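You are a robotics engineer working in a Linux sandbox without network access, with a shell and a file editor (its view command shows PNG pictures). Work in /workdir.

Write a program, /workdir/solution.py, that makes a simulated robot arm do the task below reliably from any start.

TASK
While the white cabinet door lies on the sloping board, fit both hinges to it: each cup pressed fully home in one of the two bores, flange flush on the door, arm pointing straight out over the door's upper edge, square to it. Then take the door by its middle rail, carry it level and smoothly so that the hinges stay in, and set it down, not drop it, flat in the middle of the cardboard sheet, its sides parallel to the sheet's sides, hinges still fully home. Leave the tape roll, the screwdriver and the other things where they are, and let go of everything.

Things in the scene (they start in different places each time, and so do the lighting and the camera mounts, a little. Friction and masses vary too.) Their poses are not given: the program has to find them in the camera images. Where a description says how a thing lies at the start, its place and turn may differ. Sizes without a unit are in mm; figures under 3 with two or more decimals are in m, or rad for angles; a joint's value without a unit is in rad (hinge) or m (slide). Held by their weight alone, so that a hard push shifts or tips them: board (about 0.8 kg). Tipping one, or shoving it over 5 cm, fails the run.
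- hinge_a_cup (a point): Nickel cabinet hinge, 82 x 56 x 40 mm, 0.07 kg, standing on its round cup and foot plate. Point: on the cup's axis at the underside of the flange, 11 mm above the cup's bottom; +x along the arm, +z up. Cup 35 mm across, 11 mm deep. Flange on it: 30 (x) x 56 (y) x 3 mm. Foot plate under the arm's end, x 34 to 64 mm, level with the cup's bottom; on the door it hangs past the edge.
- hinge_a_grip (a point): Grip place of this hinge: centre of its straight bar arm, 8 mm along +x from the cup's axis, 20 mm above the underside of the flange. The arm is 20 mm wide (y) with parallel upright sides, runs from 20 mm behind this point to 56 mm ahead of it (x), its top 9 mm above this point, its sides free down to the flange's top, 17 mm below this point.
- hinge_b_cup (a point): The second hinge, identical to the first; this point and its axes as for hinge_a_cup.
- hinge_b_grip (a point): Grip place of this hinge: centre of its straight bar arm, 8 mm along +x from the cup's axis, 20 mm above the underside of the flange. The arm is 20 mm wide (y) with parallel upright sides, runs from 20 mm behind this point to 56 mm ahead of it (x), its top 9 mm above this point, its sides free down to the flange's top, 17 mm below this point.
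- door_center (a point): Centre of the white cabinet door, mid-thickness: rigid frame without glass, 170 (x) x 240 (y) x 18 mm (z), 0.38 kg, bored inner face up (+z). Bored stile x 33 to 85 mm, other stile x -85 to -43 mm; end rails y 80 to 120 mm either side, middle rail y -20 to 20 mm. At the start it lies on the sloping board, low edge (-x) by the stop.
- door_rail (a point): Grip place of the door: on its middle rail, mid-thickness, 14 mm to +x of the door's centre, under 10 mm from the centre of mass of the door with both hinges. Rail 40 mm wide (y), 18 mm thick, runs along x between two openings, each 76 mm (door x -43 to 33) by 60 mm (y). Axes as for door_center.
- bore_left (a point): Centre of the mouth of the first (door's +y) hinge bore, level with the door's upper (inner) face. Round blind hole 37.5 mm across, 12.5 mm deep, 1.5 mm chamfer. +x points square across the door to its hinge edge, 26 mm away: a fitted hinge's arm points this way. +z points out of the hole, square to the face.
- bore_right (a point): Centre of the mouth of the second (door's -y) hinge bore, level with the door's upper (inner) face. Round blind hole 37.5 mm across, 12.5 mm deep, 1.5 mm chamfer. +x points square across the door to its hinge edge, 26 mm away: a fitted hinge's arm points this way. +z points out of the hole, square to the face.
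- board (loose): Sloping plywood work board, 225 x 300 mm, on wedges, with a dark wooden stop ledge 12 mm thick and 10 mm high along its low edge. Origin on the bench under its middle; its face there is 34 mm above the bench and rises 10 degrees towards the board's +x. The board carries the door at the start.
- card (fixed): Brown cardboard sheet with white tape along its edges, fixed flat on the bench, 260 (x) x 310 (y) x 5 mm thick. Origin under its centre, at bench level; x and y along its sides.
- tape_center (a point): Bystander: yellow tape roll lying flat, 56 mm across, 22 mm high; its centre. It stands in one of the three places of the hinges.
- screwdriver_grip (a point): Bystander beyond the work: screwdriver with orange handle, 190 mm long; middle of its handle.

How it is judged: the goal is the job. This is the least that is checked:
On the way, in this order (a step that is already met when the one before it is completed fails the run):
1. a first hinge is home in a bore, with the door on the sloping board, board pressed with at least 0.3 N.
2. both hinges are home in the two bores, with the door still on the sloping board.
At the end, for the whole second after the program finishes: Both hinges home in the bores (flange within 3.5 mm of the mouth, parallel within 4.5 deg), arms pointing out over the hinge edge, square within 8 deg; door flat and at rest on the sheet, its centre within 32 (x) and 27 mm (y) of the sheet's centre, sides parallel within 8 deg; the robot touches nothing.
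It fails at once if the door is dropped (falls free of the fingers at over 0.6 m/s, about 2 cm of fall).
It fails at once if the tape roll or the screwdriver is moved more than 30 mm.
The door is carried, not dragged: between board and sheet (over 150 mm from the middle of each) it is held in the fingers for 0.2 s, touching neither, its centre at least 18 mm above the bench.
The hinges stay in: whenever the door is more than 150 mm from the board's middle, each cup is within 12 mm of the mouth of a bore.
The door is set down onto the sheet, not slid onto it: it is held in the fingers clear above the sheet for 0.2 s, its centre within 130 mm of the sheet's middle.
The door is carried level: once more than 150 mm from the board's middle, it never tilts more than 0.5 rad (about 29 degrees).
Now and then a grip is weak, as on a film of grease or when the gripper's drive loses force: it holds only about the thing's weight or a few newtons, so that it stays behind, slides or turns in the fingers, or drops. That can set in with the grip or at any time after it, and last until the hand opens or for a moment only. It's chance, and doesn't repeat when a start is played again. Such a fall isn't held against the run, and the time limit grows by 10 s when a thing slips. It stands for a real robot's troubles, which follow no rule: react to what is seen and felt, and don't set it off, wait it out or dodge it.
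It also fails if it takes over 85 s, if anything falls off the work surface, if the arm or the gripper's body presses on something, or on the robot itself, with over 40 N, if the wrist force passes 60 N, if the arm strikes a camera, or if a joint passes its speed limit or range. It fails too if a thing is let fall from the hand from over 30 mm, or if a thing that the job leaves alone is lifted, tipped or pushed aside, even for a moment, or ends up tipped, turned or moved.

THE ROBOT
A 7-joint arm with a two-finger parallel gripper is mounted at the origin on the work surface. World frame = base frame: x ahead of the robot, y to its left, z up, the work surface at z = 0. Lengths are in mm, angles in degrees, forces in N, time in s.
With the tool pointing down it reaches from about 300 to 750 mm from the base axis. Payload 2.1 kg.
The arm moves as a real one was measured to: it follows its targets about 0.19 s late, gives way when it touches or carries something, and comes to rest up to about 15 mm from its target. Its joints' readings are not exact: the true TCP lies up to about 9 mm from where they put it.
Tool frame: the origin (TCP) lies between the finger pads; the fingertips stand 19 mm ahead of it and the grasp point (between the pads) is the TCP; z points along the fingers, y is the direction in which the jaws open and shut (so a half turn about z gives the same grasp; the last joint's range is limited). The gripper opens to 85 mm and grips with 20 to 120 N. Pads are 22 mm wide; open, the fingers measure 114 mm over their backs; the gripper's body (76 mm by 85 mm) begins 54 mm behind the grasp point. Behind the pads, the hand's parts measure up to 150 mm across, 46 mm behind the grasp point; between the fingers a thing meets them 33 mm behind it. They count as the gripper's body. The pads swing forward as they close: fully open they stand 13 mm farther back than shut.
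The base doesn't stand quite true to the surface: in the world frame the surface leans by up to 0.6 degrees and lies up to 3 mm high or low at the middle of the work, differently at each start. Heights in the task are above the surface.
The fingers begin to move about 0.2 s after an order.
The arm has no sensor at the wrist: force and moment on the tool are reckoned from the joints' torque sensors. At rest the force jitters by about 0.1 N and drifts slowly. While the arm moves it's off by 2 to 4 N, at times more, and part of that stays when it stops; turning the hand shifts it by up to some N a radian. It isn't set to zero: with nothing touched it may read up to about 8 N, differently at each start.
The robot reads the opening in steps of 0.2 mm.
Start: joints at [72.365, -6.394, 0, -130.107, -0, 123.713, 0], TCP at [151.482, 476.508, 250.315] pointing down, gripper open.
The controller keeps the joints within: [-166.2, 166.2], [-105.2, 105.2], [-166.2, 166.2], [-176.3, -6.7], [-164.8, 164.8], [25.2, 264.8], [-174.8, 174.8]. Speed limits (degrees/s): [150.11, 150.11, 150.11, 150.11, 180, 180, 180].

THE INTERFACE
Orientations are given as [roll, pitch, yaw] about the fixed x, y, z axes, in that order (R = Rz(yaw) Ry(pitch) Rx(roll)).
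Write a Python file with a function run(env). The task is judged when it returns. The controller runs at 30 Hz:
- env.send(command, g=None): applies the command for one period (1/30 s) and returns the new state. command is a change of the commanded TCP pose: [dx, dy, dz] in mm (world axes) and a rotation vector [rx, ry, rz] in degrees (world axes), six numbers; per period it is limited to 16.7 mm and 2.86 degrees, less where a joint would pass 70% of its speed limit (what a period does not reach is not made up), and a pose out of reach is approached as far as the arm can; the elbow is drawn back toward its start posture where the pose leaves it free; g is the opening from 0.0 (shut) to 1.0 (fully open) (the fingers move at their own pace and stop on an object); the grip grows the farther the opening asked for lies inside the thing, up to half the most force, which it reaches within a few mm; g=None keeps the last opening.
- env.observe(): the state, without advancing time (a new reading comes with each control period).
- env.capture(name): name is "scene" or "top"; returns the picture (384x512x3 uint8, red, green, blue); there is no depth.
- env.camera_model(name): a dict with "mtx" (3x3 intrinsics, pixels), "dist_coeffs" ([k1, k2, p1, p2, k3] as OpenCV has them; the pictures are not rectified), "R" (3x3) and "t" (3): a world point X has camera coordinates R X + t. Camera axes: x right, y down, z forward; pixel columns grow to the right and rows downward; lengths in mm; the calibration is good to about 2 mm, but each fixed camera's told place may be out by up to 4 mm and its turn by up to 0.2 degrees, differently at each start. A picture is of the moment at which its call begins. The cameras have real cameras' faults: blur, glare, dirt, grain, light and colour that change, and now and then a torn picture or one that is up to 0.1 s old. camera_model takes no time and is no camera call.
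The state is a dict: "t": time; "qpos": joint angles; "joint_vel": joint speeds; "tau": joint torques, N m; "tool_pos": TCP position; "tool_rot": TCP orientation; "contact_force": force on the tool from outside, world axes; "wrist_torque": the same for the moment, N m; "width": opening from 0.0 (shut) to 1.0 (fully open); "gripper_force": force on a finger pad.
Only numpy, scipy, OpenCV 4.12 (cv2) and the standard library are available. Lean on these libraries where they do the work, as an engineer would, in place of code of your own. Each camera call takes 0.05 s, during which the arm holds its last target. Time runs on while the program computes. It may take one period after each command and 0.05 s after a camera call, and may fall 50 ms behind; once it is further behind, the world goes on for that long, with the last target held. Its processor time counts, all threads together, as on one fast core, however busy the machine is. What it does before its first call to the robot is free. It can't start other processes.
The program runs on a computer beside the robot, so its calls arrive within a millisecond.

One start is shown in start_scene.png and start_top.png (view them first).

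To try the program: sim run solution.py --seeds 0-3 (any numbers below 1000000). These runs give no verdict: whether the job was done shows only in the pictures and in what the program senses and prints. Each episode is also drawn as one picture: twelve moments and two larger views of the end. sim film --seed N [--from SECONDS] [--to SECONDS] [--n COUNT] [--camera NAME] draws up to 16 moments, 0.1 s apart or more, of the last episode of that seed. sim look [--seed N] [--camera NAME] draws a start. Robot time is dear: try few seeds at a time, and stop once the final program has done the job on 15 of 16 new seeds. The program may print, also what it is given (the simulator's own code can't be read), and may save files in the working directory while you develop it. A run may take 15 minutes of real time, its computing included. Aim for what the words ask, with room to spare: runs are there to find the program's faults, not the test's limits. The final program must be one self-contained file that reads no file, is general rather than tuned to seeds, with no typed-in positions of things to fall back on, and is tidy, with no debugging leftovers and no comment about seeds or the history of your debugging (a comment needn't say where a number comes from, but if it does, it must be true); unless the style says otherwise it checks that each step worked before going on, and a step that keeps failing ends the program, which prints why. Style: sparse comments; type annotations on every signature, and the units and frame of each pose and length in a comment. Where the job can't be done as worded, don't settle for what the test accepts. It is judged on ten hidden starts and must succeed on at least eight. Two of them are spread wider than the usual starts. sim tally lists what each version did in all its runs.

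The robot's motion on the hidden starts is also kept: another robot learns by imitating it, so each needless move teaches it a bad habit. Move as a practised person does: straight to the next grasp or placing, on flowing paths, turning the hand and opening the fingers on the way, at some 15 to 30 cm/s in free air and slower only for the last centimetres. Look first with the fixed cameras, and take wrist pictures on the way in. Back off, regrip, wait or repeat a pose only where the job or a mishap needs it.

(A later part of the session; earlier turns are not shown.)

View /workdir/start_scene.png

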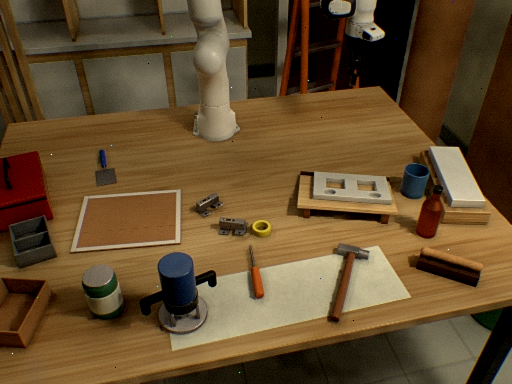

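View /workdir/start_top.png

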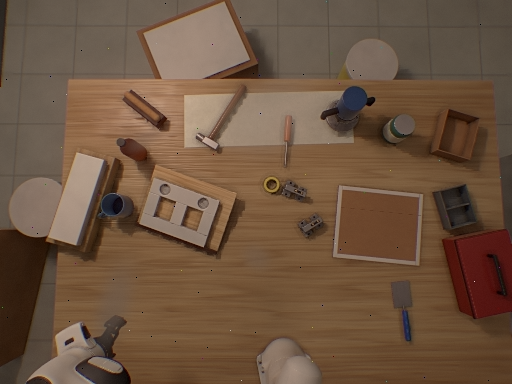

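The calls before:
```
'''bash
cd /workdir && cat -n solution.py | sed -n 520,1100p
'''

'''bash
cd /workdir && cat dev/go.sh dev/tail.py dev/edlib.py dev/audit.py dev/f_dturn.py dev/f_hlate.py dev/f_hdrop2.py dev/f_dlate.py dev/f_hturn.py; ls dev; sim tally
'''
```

```text
   520	                for lift, pitch in ((0.0, 0.0), (6.0, -12.0), (CUP_DEPTH, 0.0)):  # home, heel in, on the face
   521	                    guesses.append(best.pose @ pose(pitch=pitch))
   522	                    guesses[-1][:3, 3] = self.top.at_height(best.pose[:3, 3], best.pose[2, 3] + lift)
   523	                hinges.append(self.best_of(guesses, (1.2, 1.2, 2.5), behind))
   524	        for seen in self.hinges_on_wood() if len(hinges) < 2 else []:
   525	            if len(hinges) < 2 and all(distance(seen, other) > 45 for other in hinges):
   526	                heights = np.arange(CUP_DEPTH, 70, 9)
   527	                guesses = [pose(self.top.at_height(seen[:3, 3], z), heading(seen)) for z in heights]
   528	                hinge = self.best_of(guesses, (1.5, 1.5, 2.5, 2.0), behind)
   529	                if hinge[2, 3] > CUP_DEPTH + 7:  # not on the bench, so it may lean
   530	                    hinge = self.best_of([hinge], (1.2, 1.2, 2.5, 1.5, 2.5, 3.0), behind)
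   531	                hinges.append(hinge)
   532	        return hinges
   533	
   534	    def hand_shift(self, picture: Array, guess: Pose, opening: float, held: Pose | None) -> Array:
   535	        """How far the hand is seen from guess, in mm along world axes; held is a hinge's pose in the hand frame."""
   536	        near = 1 if apply(np.linalg.inv(guess), self.scene.centre)[1] > 0 else -1
   537	        base, arm = ([], []) if held is None else (moved(HINGE_BASE, held), moved(HINGE_ARM, held))
   538	        shape = Shape(base + half_hand(opening, -near) + arm + half_hand(opening, near))
   539	        # One camera cannot tell height from depth; the height is the better known of the two.
   540	        across = self.scene.across(guess[:3, 3])
   541	        axes = across * (1, 1, 0.2)
   542	        axes /= (axes * across).sum(1, keepdims=True)
   543	
   544	        def place(p: Array) -> Pose:
   545	            return pose(p @ axes) @ guess
   546	
   547	        start = align(self.scene, -np.sqrt(picture.mean(2)), shape, "hand", guess, axes)
   548	        patch = Patch(self.scene, picture, shape, place(start), 4, self.backdrop)
   549	        wrist_row = self.scene.project(apply(place(start), (0, 0, 85)))[1] - patch.corner[1]
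   550	        patch.used &= np.arange(len(patch.used)) // patch.size[1] > wrist_row
   551	        found = fit([patch], place, start, (1.5, 1.5))
   552	        print('  hand', found.params.round(1), round(found.score, 2))
   553	        if found.score < 1.5 or np.abs(found.params).max() > 22:
   554	            raise Mishap("the hand is not seen where it should be")
   555	        return found.params @ axes
   556	
   557	    def hinge_slid(self, picture: Array, guess: Pose, behind: Array) -> Pose:
   558	        """From a scene picture: a hinge that may have slid and turned on its own xy plane."""
   559	        patch = Patch(self.scene, picture, HINGE, guess @ pose((-6, 0, 0)), 7, behind)
   560	        fits = [fit([patch], partial(nudged, guess), (x, 0, 0), (2, 1.5, 2), 5) for x in (-21, -14, -7, 0, 7)]
   561	        print('  hinge slid', [(f.params.round(1).tolist(), round(f.score, 2)) for f in fits])
   562	        return max(fits, key=lambda f: f.score).pose
   563	
   564	    def door_slid(self, picture: Array, guess: Pose, hidden: list[Array], reach: float) -> Pose:
   565	        """From a scene picture: the door, which may have slid on its own xy plane, by about reach mm if given."""
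   566	        patch = Patch(self.scene, picture, DOOR, guess, 0)
   567	        for solid in hidden:
   568	            patch.hide(solid)
   569	        fits = [fit([patch], partial(nudged, guess), (x, 0, 0), (2, 1.5, 1), 5) for x in {-reach, 0.0, reach}]
   570	        best = max(fits, key=lambda f: f.score)
   571	        print('  door slid', best.params.round(1), round(best.score, 2))
   572	        return best.pose
   573	
   574	    def looks_home(self, picture: Array, bore: Pose, behind: Array) -> bool:
   575	        patch = Patch(self.scene, picture, HINGE, bore @ pose((0, 0, 4)), 5, behind)
   576	
   577	        def place(p: Array) -> Pose:
   578	            return bore @ pose((0, p[0], p[1]), p[2])
   579	
   580	        best = max((fit([patch], place, (0, z, 0), (1.2, 1.5, 2.5), 4) for z in (0, CUP_DEPTH)), key=lambda f: f.score)
   581	        print('  fitted', best.params.round(1), round(best.score, 2))
   582	        return bool(np.all(np.abs(best.params) < (7, 5.5, 7)))
   583	
   584	
   585	# ---------------------------------------------------------------- the arm
   586	
   587	
   588	def coordinates(hand: Pose) -> Array:
   589	    """World x, y, z in mm, then yaw and a tilt vector in degrees. The yaw unwinds as the last joint does."""
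   590	    axis = np.cross((0, 0, 1), hand[:3, 2])
   591	    lean = axis / max(np.linalg.norm(axis), 1e-9) * tilt(hand)
   592	    yaw = heading(Rotation.from_rotvec(-lean, degrees=True).as_matrix() @ hand[:3, :3])
   593	    return np.r_[hand[:3, 3], bearing(hand) + wrap(yaw - bearing(hand)), lean[:2]]
   594	
   595	
   596	def orientation(c: Array) -> Rotation:
   597	    return Rotation.from_rotvec([c[4], c[5], 0], degrees=True) * Rotation.from_euler("z", c[3], degrees=True)
   598	
   599	
   600	class Arm:
   601	    """Tracks a reference in hand coordinates, cancelling the arm's sag and friction with a disturbance observer."""
   602	
   603	    def __init__(self, env: Any) -> None:
   604	        self.env, self.state = env, env.observe()
   605	        self.offset = np.array([0, 0, -ARM_SAG])  # mm, world: where the cameras see the TCP, less its reading
   606	        self.reference = coordinates(self.hand()) - np.r_[self.offset, 0, 0, 0]
   607	        self.command, self.trim = self.reference.copy(), np.zeros(6)
   608	        self.model, self.model_speed = self.reference.copy(), np.zeros(6)
   609	        self.pending = deque([self.reference.copy()] * 2, maxlen=2)
   610	        self.forces = deque([self.state["contact_force"]], maxlen=2)
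   611	        self.tare, self.free_trim = self.forces[0], np.zeros(6)
   612	        self.grip_width = 0.0  # mm, where the fingers last stopped on a thing
   613	
   614	    def hand(self) -> Pose:
   615	        return pose(self.state["tool_pos"] + self.offset, *self.state["tool_rot"][::-1]) @ pose(roll=180)
   616	
   617	    def opening(self) -> float:
   618	        return self.state["width"] * FULL_OPENING
   619	
   620	    def force(self) -> Array:
   621	        """Force on the hand in N, world axes, over what it was in free air."""
   622	        return np.mean(self.forces, 0) - self.tare
   623	
   624	    def slipping(self) -> bool:
   625	        """The grip has gone weak, or the pads have moved on the thing."""
   626	        return self.state["gripper_force"] < 35 or abs(self.opening() - self.grip_width) > 0.35
   627	
   628	    def empty(self) -> bool:
   629	        return self.opening() < 0.7 * self.grip_width
   630	
   631	    def error(self) -> Array:
   632	        """Where the hand is, less the reference."""
   633	        error = coordinates(self.hand()) - self.reference - np.r_[self.offset, 0, 0, 0]
   634	        error[3] = wrap(error[3])
   635	        return error
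   636	
   637	    def step(self, opening: float | None = None, push: Array | None = None) -> None:
   638	        """One period. With push (N, world axes) the hand presses that way and yields sideways like a spring."""
   639	        change = self.reference - self.trim - self.command
   640	        change /= max(1.0, np.linalg.norm(change[:3]) / 16.0, np.linalg.norm(change[3:]) / 2.82)
   641	        turn = (orientation(self.command + change) * orientation(self.command).inv()).as_rotvec(degrees=True)
   642	        self.command = self.command + change
   643	        before = self.state["t"]
   644	        self.state = self.env.send(np.r_[change[:3], turn], None if opening is None else opening / FULL_OPENING)
   645	        self.forces.append(self.state["contact_force"])
   646	        for _ in range(max(1, round((self.state["t"] - before) / PERIOD))):
   647	            for _ in range(4):
   648	                pull = self.pending[0] - self.model - ARM_LAG * self.model_speed
   649	                self.model_speed += ARM_RATE**2 * pull * PERIOD / 4
   650	                self.model += self.model_speed * PERIOD / 4
   651	            self.pending.append(self.command)
   652	        surprise = self.error() + self.reference - self.model - self.trim
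   653	        if push is not None:
   654	            axis, force, error = push / np.linalg.norm(push), self.force(), self.error()[:3]
   655	            aside = error - axis * (axis @ error)
   656	            spring = 1.5 * aside / max(1.0, np.linalg.norm(aside) / 3.5)
   657	            surprise[:3] += 1.1 * (spring - force - push) - error
   658	        else:
   659	            self.tare = self.tare + 0.12 * self.force()
   660	        self.trim += 0.22 / (1 + (np.linalg.norm(self.model_speed[:3]) / 130) ** 2) * surprise
   661	
   662	    def plan(self, legs: Legs, blend: float) -> Array:
   663	        """One reference per period along the legs, with the corners rounded over blend s."""
   664	        points, times = [self.reference], [0.0]
   665	        for hand, speed in legs:
   666	            point = coordinates(hand) - np.r_[self.offset, 0, 0, 0]
   667	            change = point - points[-1]
   668	            times.append(times[-1] + max(np.linalg.norm(change[:3]) / speed, np.linalg.norm(change[3:]) / TURN_SPEED, 0.01))
   669	            points.append(point)
   670	        window = np.hanning(2 * round(blend / PERIOD / 2) + 1)
   671	        clock = np.arange(-blend / 2 + 2 * PERIOD, times[-1] + blend / 2, PERIOD)
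   672	        path = np.array([np.interp(clock, times, values) for values in np.transpose(points)]).T
   673	        return convolve1d(path, window / window.sum(), axis=0, mode="nearest")
   674	
   675	    def move(self, legs: Legs, opening: float | None = None, abort: Callable[[], bool] = lambda: False) -> bool:
   676	        for self.reference in self.plan(legs, 0.55):
   677	            self.step(opening)
   678	            if abort():
   679	                return False
   680	        return True
   681	
   682	    def settle(self, speed: float) -> None:
   683	        """Let the hand slow to speed mm/s, so that a slightly stale picture still shows where it is."""
   684	        for _ in range(12):
   685	            before = self.state["tool_pos"]
   686	            self.step()
   687	            if np.linalg.norm(self.state["tool_pos"] - before) < speed * PERIOD:
   688	                return
   689	
   690	    def descend(self, legs: Legs, blend: float = 0.35, opening: Callable[[], float | None] = lambda: None,
   691	                abort: Callable[[], bool] = lambda: False) -> bool:
   692	        """Follow the legs until the fingers, or what they hold, touch down; tell whether they did."""
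   693	        for self.reference in self.plan(legs, blend):
   694	            self.free_trim = self.trim.copy()
   695	            self.step(opening())
   696	            if abort():
   697	                break
   698	            sinking = self.model_speed[2] < -10 and np.linalg.norm(self.model_speed[:3]) < 1.2 * SLOW
   699	            if sinking and self.force()[2] > (3.0 if self.state["gripper_force"] > 0.8 else 6.0):
   700	                return True
   701	        return False
   702	
   703	    def press(self, push: Array, least: float, opening: float | None = None) -> None:
   704	        """Press with push N (world axes) for at least least s, and until the hand rests against something."""
   705	        axis = -push / np.linalg.norm(push)
   706	        for count in range(60):
   707	            before = self.state["tool_pos"]
   708	            self.step(opening, push)
   709	            still = abs((self.state["tool_pos"] - before) @ axis) < 0.12
   710	            if count * PERIOD >= least and still and self.force() @ axis > 0.5 * np.linalg.norm(push):
   711	                return
   712	
   713	    def ease(self) -> None:
   714	        """Stop pressing down, and stay where the hand is."""
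   715	        self.reference = self.reference + np.r_[self.error()[:3], 0, 0, 0]
   716	        self.trim[:3] = np.r_[(self.reference - self.command)[:2], self.free_trim[2]]
   717	        self.model[2] = self.reference[2] - self.trim[2]
   718	        self.pending.extend([self.reference - self.trim] * 2)
   719	
   720	    def close(self, width: float, push: Array | None = None) -> bool:
   721	        """Shut the fingers, gently while they meet a thing width mm wide; tell whether they stopped on it."""
   722	        for opening in np.arange(width + 6, width - 3, -1.5):
   723	            self.step(opening, push)
   724	        widths = []
   725	        for _ in range(30):
   726	            self.step(0.0, push)
   727	            widths.append(self.opening())
   728	            if len(widths) > 7 and widths[-2] - widths[-1] < 0.1:
   729	                break
   730	        self.grip_width = widths[-1]
   731	        return abs(self.grip_width - width) < 4
   732	
   733	    def release(self, opening: float) -> None:
   734	        held = self.opening()
   735	        for _ in range(20):
   736	            self.step(opening)
   737	            if self.opening() > min(held + 3, opening - 1):
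   738	                return
   739	
   740	
   741	# ---------------------------------------------------------------- the job
   742	
   743	
   744	def reachable(hand: Pose, limit: float) -> Pose:
   745	    """The hand turned, if need be, to within limit degrees of the bearing from the base."""
   746	    twist = wrap(heading(hand) - bearing(hand))
   747	    return hand @ pose(yaw=np.clip(twist, -limit, limit) - twist)
   748	
   749	
   750	def holding(held: Pose, bore: Pose, x: float, z: float, heel_down: float) -> Pose:
   751	    """The hand pose that puts the cup at x, z in mm in the bore frame; held is the hinge's pose in the hand frame."""
   752	    return bore @ pose((x, 0, z), pitch=-heel_down) @ np.linalg.inv(held)
   753	
   754	
   755	def is_home(hinge: Pose, bore: Pose) -> bool:
   756	    seat = relative(bore, hinge)
   757	    return np.abs(seat[:2, 3]).max() < 7 and abs(seat[2, 3]) < 4 and tilt(seat) < 5 and abs(heading(seat)) < 6.5
   758	
   759	
   760	class Job:
   761	    def __init__(self, env: Any) -> None:
   762	        self.env, self.eyes = env, Eyes(env)
   763	        self.door, self.card = self.eyes.door_on_board(), self.eyes.card()
   764	        self.loose, self.empty_bores = self.eyes.hinges_on_bench(), list(BORES)
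   765	        if len(self.loose) < 2:
   766	            raise Failure("the two hinges were not found")
   767	        print('hinges', [(h[:3, 3].round(1).tolist(), round(heading(h))) for h in self.loose])
   768	        self.arm = Arm(env)
   769	        self.way_out: Legs = []  # takes the fingers clear of what they last let go
< truncated lines 251-293 >
...BORES if not any(is_home(h, self.door @ pose(b)) for h in hinges)]
   813	        self.loose = [h for h in hinges if not any(is_home(h, self.door @ pose(b)) for b in BORES)]
   814	        for h in hinges:
   815	            r = min((relative(self.door @ pose(b), h) for b in BORES), key=lambda r: np.linalg.norm(r[:3, 3]))
   816	            print('  SEAT', r[:3, 3].round(1), 'tilt', round(tilt(r), 1), 'yaw', round(heading(r), 1))
   817	        if len(hinges) < 2 or any(tilt(h) > 30 for h in self.loose):
   818	            raise Failure("a hinge has fallen over or is out of sight")
   819	
   820	    def reach_hinge(self, hinge: Pose, disturbed: bool) -> Pose:
   821	        """Lower the fingertips onto a hinge's flange, astride its arm, and return the hinge's pose."""
   822	        arm = self.arm
   823	        hover = reachable(hinge @ pose(HINGE_GRIP), 163) @ pose((0, 0, 44))
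   824	        above = hover.copy()
   825	        above[2, 3] = max(112, hover[2, 3] + 20)
   826	        arm.move(([] if disturbed else self.leave() + [(above, FAST)]) + [(hover, 120)], HINGE_OPENING)
   827	        arm.settle(25)
   828	        picture = self.look()
   829	        if disturbed:
   830	            hinge = self.eyes.hinge_slid(picture, hinge, self.eyes.door_drawing(self.eyes.scene, self.door))
   831	        grasp = hinge @ pose(HINGE_GRIP)
   832	        wanted = arm.state["qpos"][6] - wrap(heading(grasp) - heading(arm.hand()))
   833	        grasp = grasp @ pose(yaw=wanted - np.clip(wanted, -172, 172))
   834	
   835	        def opening() -> float:
   836	            return HINGE_OPENING if relative(grasp, arm.hand())[2, 3] > 22 else 34.0
   837	
   838	        legs = [(grasp @ pose((0, 0, z)), speed) for z, speed in ((34, 50), (12, 50), (-20, TOUCH))]
   839	        touched = arm.descend(legs, opening=opening)
   840	        print(f"  t={arm.state['t']:.1f} landed", touched, relative(grasp, arm.hand())[:3, 3].round(1), round(arm.opening(), 1))
   841	        if not touched or abs(relative(grasp, arm.hand())[2, 3]) > 12:
   842	            arm.ease()
   843	            raise Mishap("the fingertips missed the hinge's flange")
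   844	        return hinge
   845	
   846	    def grip_hinge(self, hinge: Pose) -> Pose:
   847	        """Close on the hinge with the fingertips resting on its flange, and return its pose in the hand frame."""
   848	        arm = self.arm
   849	        landed, push = arm.hand(), -4.5 * hinge[:3, 2]
   850	        gripped = arm.close(ARM_WIDTH, push)
   851	        arm.press(push, 0)
   852	        arm.ease()
   853	        if not gripped:
   854	            arm.release(HINGE_OPENING)
   855	            raise Mishap("the fingers did not close on the hinge's arm")
   856	        shift = self.depth_error(hinge @ pose(HINGE_GRIP))
   857	        arm.offset = arm.offset + shift
   858	        along = relative(pose(shift) @ landed, hinge)[0, 3]
   859	        print(f"  t={arm.state['t']:.1f} grasp", round(arm.grip_width, 1), round(along, 1), 'OFF', arm.offset.round(1))
   860	        return pose((along, 0, -HINGE_GRIP[2]))
   861	
   862	    def carry_hinge(self, held: Pose, bore: Pose) -> bool:
   863	        """Bring the hinge over the bore, unless it slips while its own place is the nearer."""
   864	        arm = self.arm
   865	        origin = arm.hand()
   866	        hover = holding(held, bore, *LEAD_IN[0], LEAD_IN_TILT)
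   867	        legs = [(raised(hover, 10), FAST), (hover, SLOW)]
   868	        if distance(origin, hover) > 60:
   869	            legs.insert(0, (raised(origin, max(30, 103 - origin[2, 3])), 180))
   870	        else:
   871	            legs = [(hover, SLOW)]
   872	
   873	        def turn_back() -> bool:
   874	            return arm.empty() or arm.slipping() and distance(arm.hand(), origin) < distance(arm.hand(), hover)
   875	
   876	        arrived = arm.move(legs, abort=turn_back)
   877	        if arrived:
   878	            arm.settle(18)
   879	        if arm.empty():
   880	            raise Mishap("the hinge was lost from the fingers")
   881	        return arrived
   882	
   883	    def put_hinge_back(self, origin: Pose) -> bool:
   884	        """Stand a slipping hinge where the hand, at origin, took it, and let go. Tell whether it had been lifted."""
   885	        arm = self.arm
   886	        if arm.reference[2] + arm.offset[2] - origin[2, 3] < 8:
   887	            arm.reference = coordinates(origin) - np.r_[arm.offset, 0, 0, 0]
   888	            arm.release(28.0)
   889	            return False
   890	        height = max(arm.hand()[2, 3] - origin[2, 3], 10)
   891	        legs = [(raised(origin, height), FAST), (raised(origin, min(height, 35)), 120), (raised(origin, -15), 45)]
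   892	        arm.descend(legs, abort=arm.empty)
   893	        if arm.empty():
   894	            raise Mishap("the hinge was lost from the fingers")
   895	        arm.press(-4 * origin[:3, 2], 0.3, LOOSE_OPENING)
   896	        arm.ease()
   897	        return True
   898	
   899	    def seat_hinge(self, held: Pose, bore: Pose) -> Pose | None:
   900	        """Slide the cup heel first into the bore and press it home. If it stays out, return where it now stands."""
   901	        arm, push = self.arm, -7 * bore[:3, 2]
   902	        hand_at = partial(holding, held, bore)
   903	
   904	        def cup() -> Array:  # mm, bore frame
   905	            return relative(bore, arm.hand() @ held)[:3, 3]
   906	
   907	        self.look(held)
   908	        touched = arm.descend([(hand_at(x, z, LEAD_IN_TILT), TOUCH) for x, z in LEAD_IN[1:]], abort=arm.empty)
   909	        print(f"  t={arm.state['t']:.1f} touch", touched, cup().round(1), arm.force().round(1), 'OFF', arm.offset.round(1))
   910	        if arm.empty():
   911	            raise Mishap("the hinge was lost from the fingers")
   912	        depth = cup()[2] - arm.error()[:3] @ bore[:3, 2]
   913	        # An early touch means that the hinge has turned in the fingers, so that its heel no longer leads.
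   914	        if 7 < cup()[2] < 15.5:
   915	            slide = arm.plan([(hand_at(-9, depth, LEAD_IN_TILT), 12)], 0.2)
   916	            for arm.reference in [*slide, *[slide[-1]] * 25]:
   917	                arm.step(push=push)
   918	                if cup()[2] < 7:
   919	                    break
   920	        print(f"  t={arm.state['t']:.1f} slid", cup().round(1), arm.force().round(1))
   921	        for arm.reference in arm.plan([(hand_at(cup()[0], depth, 0), 14)], 0.25):
   922	            arm.step(push=push)
   923	        arm.press(push, 0.1)
   924	        print(f"  t={arm.state['t']:.1f} straight", cup().round(1), arm.force().round(1))
   925	        if cup()[2] > 4:
   926	            # With the grip loosened, the fingertips press the flange flat whatever the hinge did in the fingers.
   927	            arm.press(0.6 * push, 0.4, LOOSE_OPENING)
   928	        arm.ease()
   929	        x, y, z = cup()
   930	        print(f"  t={arm.state['t']:.1f} HOME", cup().round(1), arm.force().round(1))
   931	        arm.step(HINGE_OPENING)
   932	        self.refind_door(self.eyes.picture("scene"))
   933	        if abs(z) < 5:
   934	            self.door = pose(-self.depth_error(hand_at(0, 0, 0))) @ self.door
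   935	            self.way_out = [(arm.hand() @ pose((0, 0, 54)), 180)]
   936	            return None
   937	        if abs(z - CUP_DEPTH) > 4:
   938	            raise Mishap("the hinge is neither in the bore nor flat on the door")
   939	        return bore @ pose((x, y, CUP_DEPTH))
   940	
   941	    def fit_hinge(self) -> None:
   942	        arm = self.arm
   943	        self.loose.sort(key=lambda h: distance(h, arm.hand()))
   944	        # The far bore comes first, so that the other hinge need not pass over this one.
   945	        self.empty_bores.sort(key=lambda b: -distance(self.door @ pose(b), self.loose[-1]))
   946	        hinge = self.reach_hinge(self.loose[0], disturbed=False)
   947	        while True:
   948	            held, bore = self.grip_hinge(hinge), self.door @ pose(self.empty_bores[0])
   949	            origin = arm.hand()
   950	            if not self.carry_hinge(held, bore):
   951	                self.note("the hinge slips: gripping it anew")
   952	                hinge = origin @ held
   953	                if self.put_hinge_back(origin):
   954	                    hinge = self.reach_hinge(hinge, disturbed=True)
   955	            elif (stray := self.seat_hinge(held, bore)) is not None:
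   956	                self.note("the cup stayed out of the bore")
   957	                hinge = self.reach_hinge(stray, disturbed=True)
   958	            else:
   959	                del self.loose[0], self.empty_bores[0]
   960	                return
   961	
   962	    def check_hinges(self, picture: Array) -> None:
   963	        behind = self.eyes.door_drawing(self.eyes.scene, self.door)
   964	        if not all([self.eyes.looks_home(picture, self.door @ pose(bore), behind) for bore in BORES]):
   965	            raise Mishap("a hinge does not look home")
   966	
   967	    def pick_door(self, disturbed: bool, surveyed: bool) -> Pose:
   968	        """Grasp the middle rail, and return the door's pose in the hand frame."""
   969	        arm = self.arm
   970	        grasp = self.door @ pose(DOOR_GRIP)
   971	        legs = ([] if disturbed else self.leave() + [(grasp @ pose((0, 0, 60)), 220)]) + [(grasp @ pose((0, 0, 34)), 110)]
   972	        if disturbed or surveyed:
   973	            arm.move(legs, DOOR_OPENING)
   974	            arm.settle(25)
   975	            picture, legs = self.look(), []
   976	            if disturbed:
   977	                self.refind_door(picture, 9.0)
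   978	                grasp = self.door @ pose(DOOR_GRIP)
   979	        if arm.descend(legs + [(grasp @ pose((0, 0, 24)), 50), (grasp, 50)], 0.5, lambda: DOOR_OPENING):
   980	            arm.ease()
   981	            if relative(grasp, arm.hand())[2, 3] > 6:
   982	                raise Mishap("the fingers met something beside the rail")
   983	        if not surveyed:
   984	            self.check_hinges(self.eyes.picture("scene"))
   985	        if not arm.close(RAIL_WIDTH):
   986	            arm.release(DOOR_OPENING)
   987	            raise Mishap("the fingers did not close on the rail")
   988	        held = relative(arm.hand(), self.door)
   989	        print(f"  t={arm.state['t']:.1f} door grasp", round(arm.opening(), 1), held[:3, 3].round(1), arm.force().round(1))
   990	        return pose((held[0, 3], 0, held[2, 3]))
   991	
   992	    def let_door_go(self) -> None:
   993	        arm = self.arm
   994	        if arm.empty():
   995	            raise Mishap("the door was lost from the fingers")
   996	        # A door that has turned in the fingers lands on one edge, and a firmer push lays it flat.
   997	        force, time = (18.0, 0.8) if arm.slipping() else (7.0, 0.1)
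   998	        arm.press(np.array([0, 0, -force]), time)
   999	        arm.free_trim[2] += 5  # mm that made up for the door's weight
  1000	        arm.ease()
  1001	        arm.release(DOOR_OPENING)
  1002	
  1003	    def carry_door(self, held: Pose) -> bool:
  1004	        """Carry the door to the sheet and set it down. If it slips at the outset, put it back instead."""
  1005	        arm, start = self.arm, self.door
  1006	        yaw = heading(start) + wrap(heading(self.card) - heading(start), 180)
  1007	        goal, origin = pose((*self.card[:2, 3], CARD_TOP + 9), yaw), arm.hand()
  1008	        # Most of the hand's offset comes from the arm, and so swings round with it.
  1009	        drift = apply(pose(yaw=bearing(goal) - bearing(start)), arm.offset) - arm.offset
  1010	
  1011	        def on_the_way(share: float, height: float) -> Pose:
  1012	            x, y = start[:2, 3] + share * (goal[:2, 3] - start[:2, 3])
  1013	            return pose((x, y, height), heading(start) + share * (yaw - heading(start)))
  1014	
  1015	        def by_door(path: Legs) -> Legs:
  1016	            return [(door @ np.linalg.inv(held), speed) for door, speed in path]
  1017	
  1018	        def turn_back() -> bool:
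  1019	            return arm.empty() or arm.slipping() and distance(arm.hand(), origin) < min(90, distance(start, goal) / 3)
  1020	
  1021	        height = max(start[2, 3] + 48, 60)
  1022	        path = [(raised(start, 28), 90), (on_the_way(0.06, height), 110), (on_the_way(0.55, height - 4), 230),
  1023	                *((raised(pose(-drift) @ goal, z), speed) for z, speed in ((45, 230), (22, SLOW), (-25, TOUCH)))]
  1024	        if arm.descend(by_door(path), 0.7, abort=turn_back):
  1025	            self.door = goal
  1026	        elif turn_back():
  1027	            self.door = start @ pose((4, 0, 0))
  1028	            up = float(np.clip(arm.hand()[2, 3] - origin[2, 3], 0, 30))
  1029	            arm.descend(by_door([(raised(self.door, up), 150), (raised(self.door, -15), 45)]), abort=arm.empty)
  1030	        print(f"  t={arm.state['t']:.1f} down", relative(self.door, arm.hand() @ held)[:3, 3].round(1), arm.force().round(1))
  1031	        self.let_door_go()
  1032	        return self.door is goal
  1033	
  1034	    def door_is_placed(self) -> bool:
  1035	        on_sheet = relative(self.card, self.door)
  1036	        centred = np.abs(on_sheet[:2, 3]).max() < 18 and abs(wrap(heading(on_sheet), 180)) < 5
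  1037	        if distance(self.card, self.door) < 100: print('  PLACED', on_sheet[:3, 3].round(1), round(heading(on_sheet), 1), round(tilt(on_sheet), 1))
  1038	        return centred and tilt(on_sheet) < 4
  1039	
  1040	    def move_door(self, surveyed: bool) -> None:
  1041	        disturbed = False
  1042	        while not self.carry_door(self.pick_door(disturbed, surveyed)):
  1043	            self.note("the door slips: put back to be gripped anew")
  1044	            disturbed = True
  1045	        self.arm.move([(raised(self.arm.hand(), 80), 180)])
  1046	        picture = self.eyes.picture("scene")
  1047	        self.refind_door(picture, 9.0)
  1048	        self.check_hinges(picture)
  1049	        if not self.door_is_placed():
  1050	            raise Mishap("the door does not look centred on the sheet")
  1051	
  1052	    def work(self) -> None:
  1053	        surveyed = False
  1054	        while self.loose or not self.door_is_placed():
  1055	            try:
  1056	                if self.loose:
  1057	                    self.fit_hinge()
  1058	                else:
  1059	                    self.move_door(surveyed)
  1060	                surveyed = False
  1061	            except Mishap as mishap:
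  1062	                self.note(str(mishap))
  1063	                self.survey()
  1064	                surveyed = True
  1065	
  1066	
  1067	def run(env: Any) -> None:
  1068	    try:
  1069	        Job(env).work()
  1070	        print("Done: both hinges are home and the door lies on the sheet.")
  1071	    except Failure as failure:
  1072	        print(f"Stopped: {failure}")
```

```text
#!/bin/bash
cd /workdir; mkdir -p dev/runs; cat solution.py dev/tail.py $FAULT > dev/trial.py
for s in "$@"; do sim run dev/trial.py --seeds $s | grep -v -e '^1 run' -e 'printed:' ${QUIET:+-e cand}; mv dev/last.pkl dev/runs/$s.pkl; done

# ---- development recorder
import pickle as _pk, sys as _sys, os as _os
_run=run
class _Rec:
    def __init__(s,env): s.e=env; s.log=[]; s.pics=[]; s.looks=[]; s.fault=None
    def send(s,c,g=None):
        f=_sys._getframe(1); arm=f.f_locals['self']; names=[]
        while f and f.f_code.co_name!='work': names.append(f.f_code.co_name); f=f.f_back
        if s.fault: g=s.fault(s,names,g)
        st=s.e.send(c,g); s.log.append(('/'.join(n[:6] for n in names[:0:-1]),arm.reference.copy(),arm.trim.copy(),st,arm.tare.copy())); return st
    def capture(s,n):
        st=s.e.observe(); p=s.e.capture(n); s.pics.append((n,st,p)); return p
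    def __getattr__(s,k): return getattr(s.e,k)
def run(env):
    r=_Rec(env); h=Eyes.hand_shift; w=Job.work; J=[]
    if '_fault' in globals(): r.fault=_fault
    def hand(self,picture,guess,op,held):
        d=h(self,picture,guess,op,held); H=pose(d)@guess
        r.looks.append((picture.astype('u1'),(guess,op),np.array([H] if held is None else [H,H@held]),self.scene.centre.copy(),self.backdrop.astype('u1'))); return d
    def work(self): J.append(self); w(self)
    Eyes.hand_shift=hand; Job.work=work
    try:
        _run(r)
        print('END t=%.1f'%env.observe()['t']); r.fault=None
        def work():
            try: J[0].survey(); J[0].door_is_placed()
            except Failure as e: print('AUDIT',e)
        if J: work()
    finally:
        Eyes.hand_shift=h; Job.work=w
        for n in ('top','scene'): r.pics.append((n,env.observe(),env.capture(n)))
        _pk.dump((r.log,r.pics,r.looks,{n:env.camera_model(n) for n in ('top','scene')}),open('/workdir/dev/last.pkl','wb'))
s=open('solution.py').read()
def between(a,b,new):
    global s
    i=s.index(a); j=s.index(b,i) if b else len(s); s=s[:i]+new+s[j:]
def rep(a,b):
    global s
    assert a in s,a
    s=s.replace(a,b)
def save(): open('solution.py','w').write(s)
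import sys,pickle,time; sys.path[:0]=['.']
from solution import *
for k in sys.argv[1:]:
    log,pics,looks,cm=pickle.load(open(f'dev/runs/{k}.pkl','rb'))
    class Env:
        def __init__(s,P): s.P=P
        def camera_model(s,n): return cm[n]
        def capture(s,n): return s.P.pop(0)[2]
    env=Env(pics[:6]+pics[-8:-2]); e=Eyes(env); D=e.door_on_board(); C=e.card(); e.survey(); t=time.process_time()
    try:
        D=e.door_anywhere(heading(D))
        for h in e.hinges_anywhere(D):
            r=min((relative(D@pose(b),h) for b in BORES),key=lambda r:np.linalg.norm(r[:3,3])); print('SEAT',r[:3,3].round(1),round(tilt(r),1),round(heading(r),1))
        for b in BORES: e.looks_home(e.backdrop,D@pose(b),e.door_drawing(e.scene,D))
    except Failure as f: print(f)
    print(k,time.process_time()-t)

def _fault(s,names,g):
    t=s.e.observe()['t']
    if 'carry_door' in names and not hasattr(s,'t0'): s.t0=t
    if hasattr(s,'t0') and not hasattr(s,'done') and t>s.t0+0.8:
        if t<s.t0+0.8+0.1: return 39.5/85 if g is None else g
        s.done=1; print('   FAULT ended',round(t,1)); return 0.0 if g is None else g
    return g

def _fault(s,names,g):
    t=s.e.observe()['t']
    if 'carry_hinge' in names and not hasattr(s,'t0'): s.t0=t
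    if hasattr(s,'t0') and not hasattr(s,'done') and t>s.t0+1.7:
        if t<s.t0+1.7+0.3: return 19.9/85 if g is None else g
        s.done=1; print('   FAULT ended',round(t,1)); return 0.0 if g is None else g
    return g

def _fault(s,names,g):
    t=s.e.observe()['t']
    if 'carry_hinge' in names and not hasattr(s,'t0'): s.t0=t
    if hasattr(s,'t0') and not hasattr(s,'done') and t>s.t0+1.1:
        if t<s.t0+1.1+0.3: return 26/85 if g is None else g
        s.done=1; print('   FAULT ended',round(t,1)); return 0.0 if g is None else g
    return g

def _fault(s,names,g):
    t=s.e.observe()['t']
    if 'carry_door' in names and not hasattr(s,'t0'): s.t0=t
    if hasattr(s,'t0') and not hasattr(s,'done') and t>s.t0+2.2:
        if t<s.t0+2.2+0.12: return 39.6/85 if g is None else g
        s.done=1; print('   FAULT ended',round(t,1)); return 0.0 if g is None else g
    return g

def _fault(s,names,g):
    t=s.e.observe()['t']
    if 'carry_hinge' in names and not hasattr(s,'t0'): s.t0=t
    if hasattr(s,'t0') and not hasattr(s,'done') and t>s.t0+0.55:
        if t<s.t0+0.55+0.25: return 19.9/85 if g is None else g
        s.done=1; print('   FAULT ended',round(t,1)); return 0.0 if g is None else g
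    return g
a.png
a3.png
audit.py
b.png
b3.png
c.png
cap0.pkl
cap1.pkl
cap10.pkl
cap11.pkl
cap12.pkl
cap13.pkl
cap14.pkl
cap15.pkl
cap16.pkl
cap17.pkl
cap18.pkl
cap19.pkl
cap2.pkl
cap3.pkl
cap4.pkl
cap5.pkl
cap6.pkl
cap7.pkl
cap8.pkl
cap9.pkl
dump.py
ed.py
edlib.py
end.py
exit.py
exp1.pkl
exp1.py
exp1_tail.py
f_ddrop.py
f_dlate.py
f_dmid.py
f_dturn.py
f_hdrop.py
f_hdrop2.py
f_hlate.py
f_hturn.py
fits.pkl
g1.py
g2.py
go.sh
hand.pkl
id.py
o.txt
p1.py
p2.py
p3.py
plot.py
probe.py
runs
scene.png
t1.py
t2.py
t3.py
t4.py
tail.py
top.png
trial.py
v.py
vis.py
weak.py
versions 1-4: 22 runs
version 5, dev/trial.py: 2 runs, on seeds 1-2; peak wrist force 11 N, highest fall 0 mm, largest shift of a thing to be left alone 0 mm
version 6, dev/trial.py: 1 runs, on seeds 1; peak wrist force 10 N, highest fall 0 mm, largest shift of a thing to be left alone 0 mm
version 7, dev/trial.py: 4 runs, on seeds 2-5; peak wrist force 31 N, highest fall 5 mm, largest shift of a thing to be left alone 0 mm
version 8, dev/trial.py: 1 runs, on seeds 4; peak wrist force 10 N, highest fall 0 mm, largest shift of a thing to be left alone 0 mm
version 9, dev/trial.py: 2 runs, on seeds 6-7; peak wrist force 12 N, highest fall 0 mm, largest shift of a thing to be left alone 0 mm
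version 10, dev/trial.py: 4 runs, on seeds 8-11; peak wrist force 12 N, highest fall 1 mm, largest shift of a thing to be left alone 0 mm
version 11, dev/trial.py: 3 runs, on seeds 8,12-13; peak wrist force 14 N, highest fall 0 mm, largest shift of a thing to be left alone 0 mm
version 12, dev/trial.py: 6 runs, on seeds 14-19; peak wrist force 13 N, highest fall 1 mm, largest shift of a thing to be left alone 0 mm
version 13, dev/trial.py: 1 runs, on seeds 20; peak wrist force 11 N, highest fall 36 mm, largest shift of a thing to be left alone 0 mm
version 14, dev/trial.py: 1 runs, on seeds 21; peak wrist force 11 N, highest fall 26 mm, largest shift of a thing to be left alone 0 mm
version 15, dev/trial.py: 1 runs, on seeds 22; peak wrist force 13 N, highest fall 6 mm, largest shift of a thing to be left alone 0 mm
version 16, dev/trial.py: 1 runs, on seeds 23; peak wrist force 11 N, highest fall 59 mm, largest shift of a thing to be left alone 0 mm
The program as it stands hasn't run.
```

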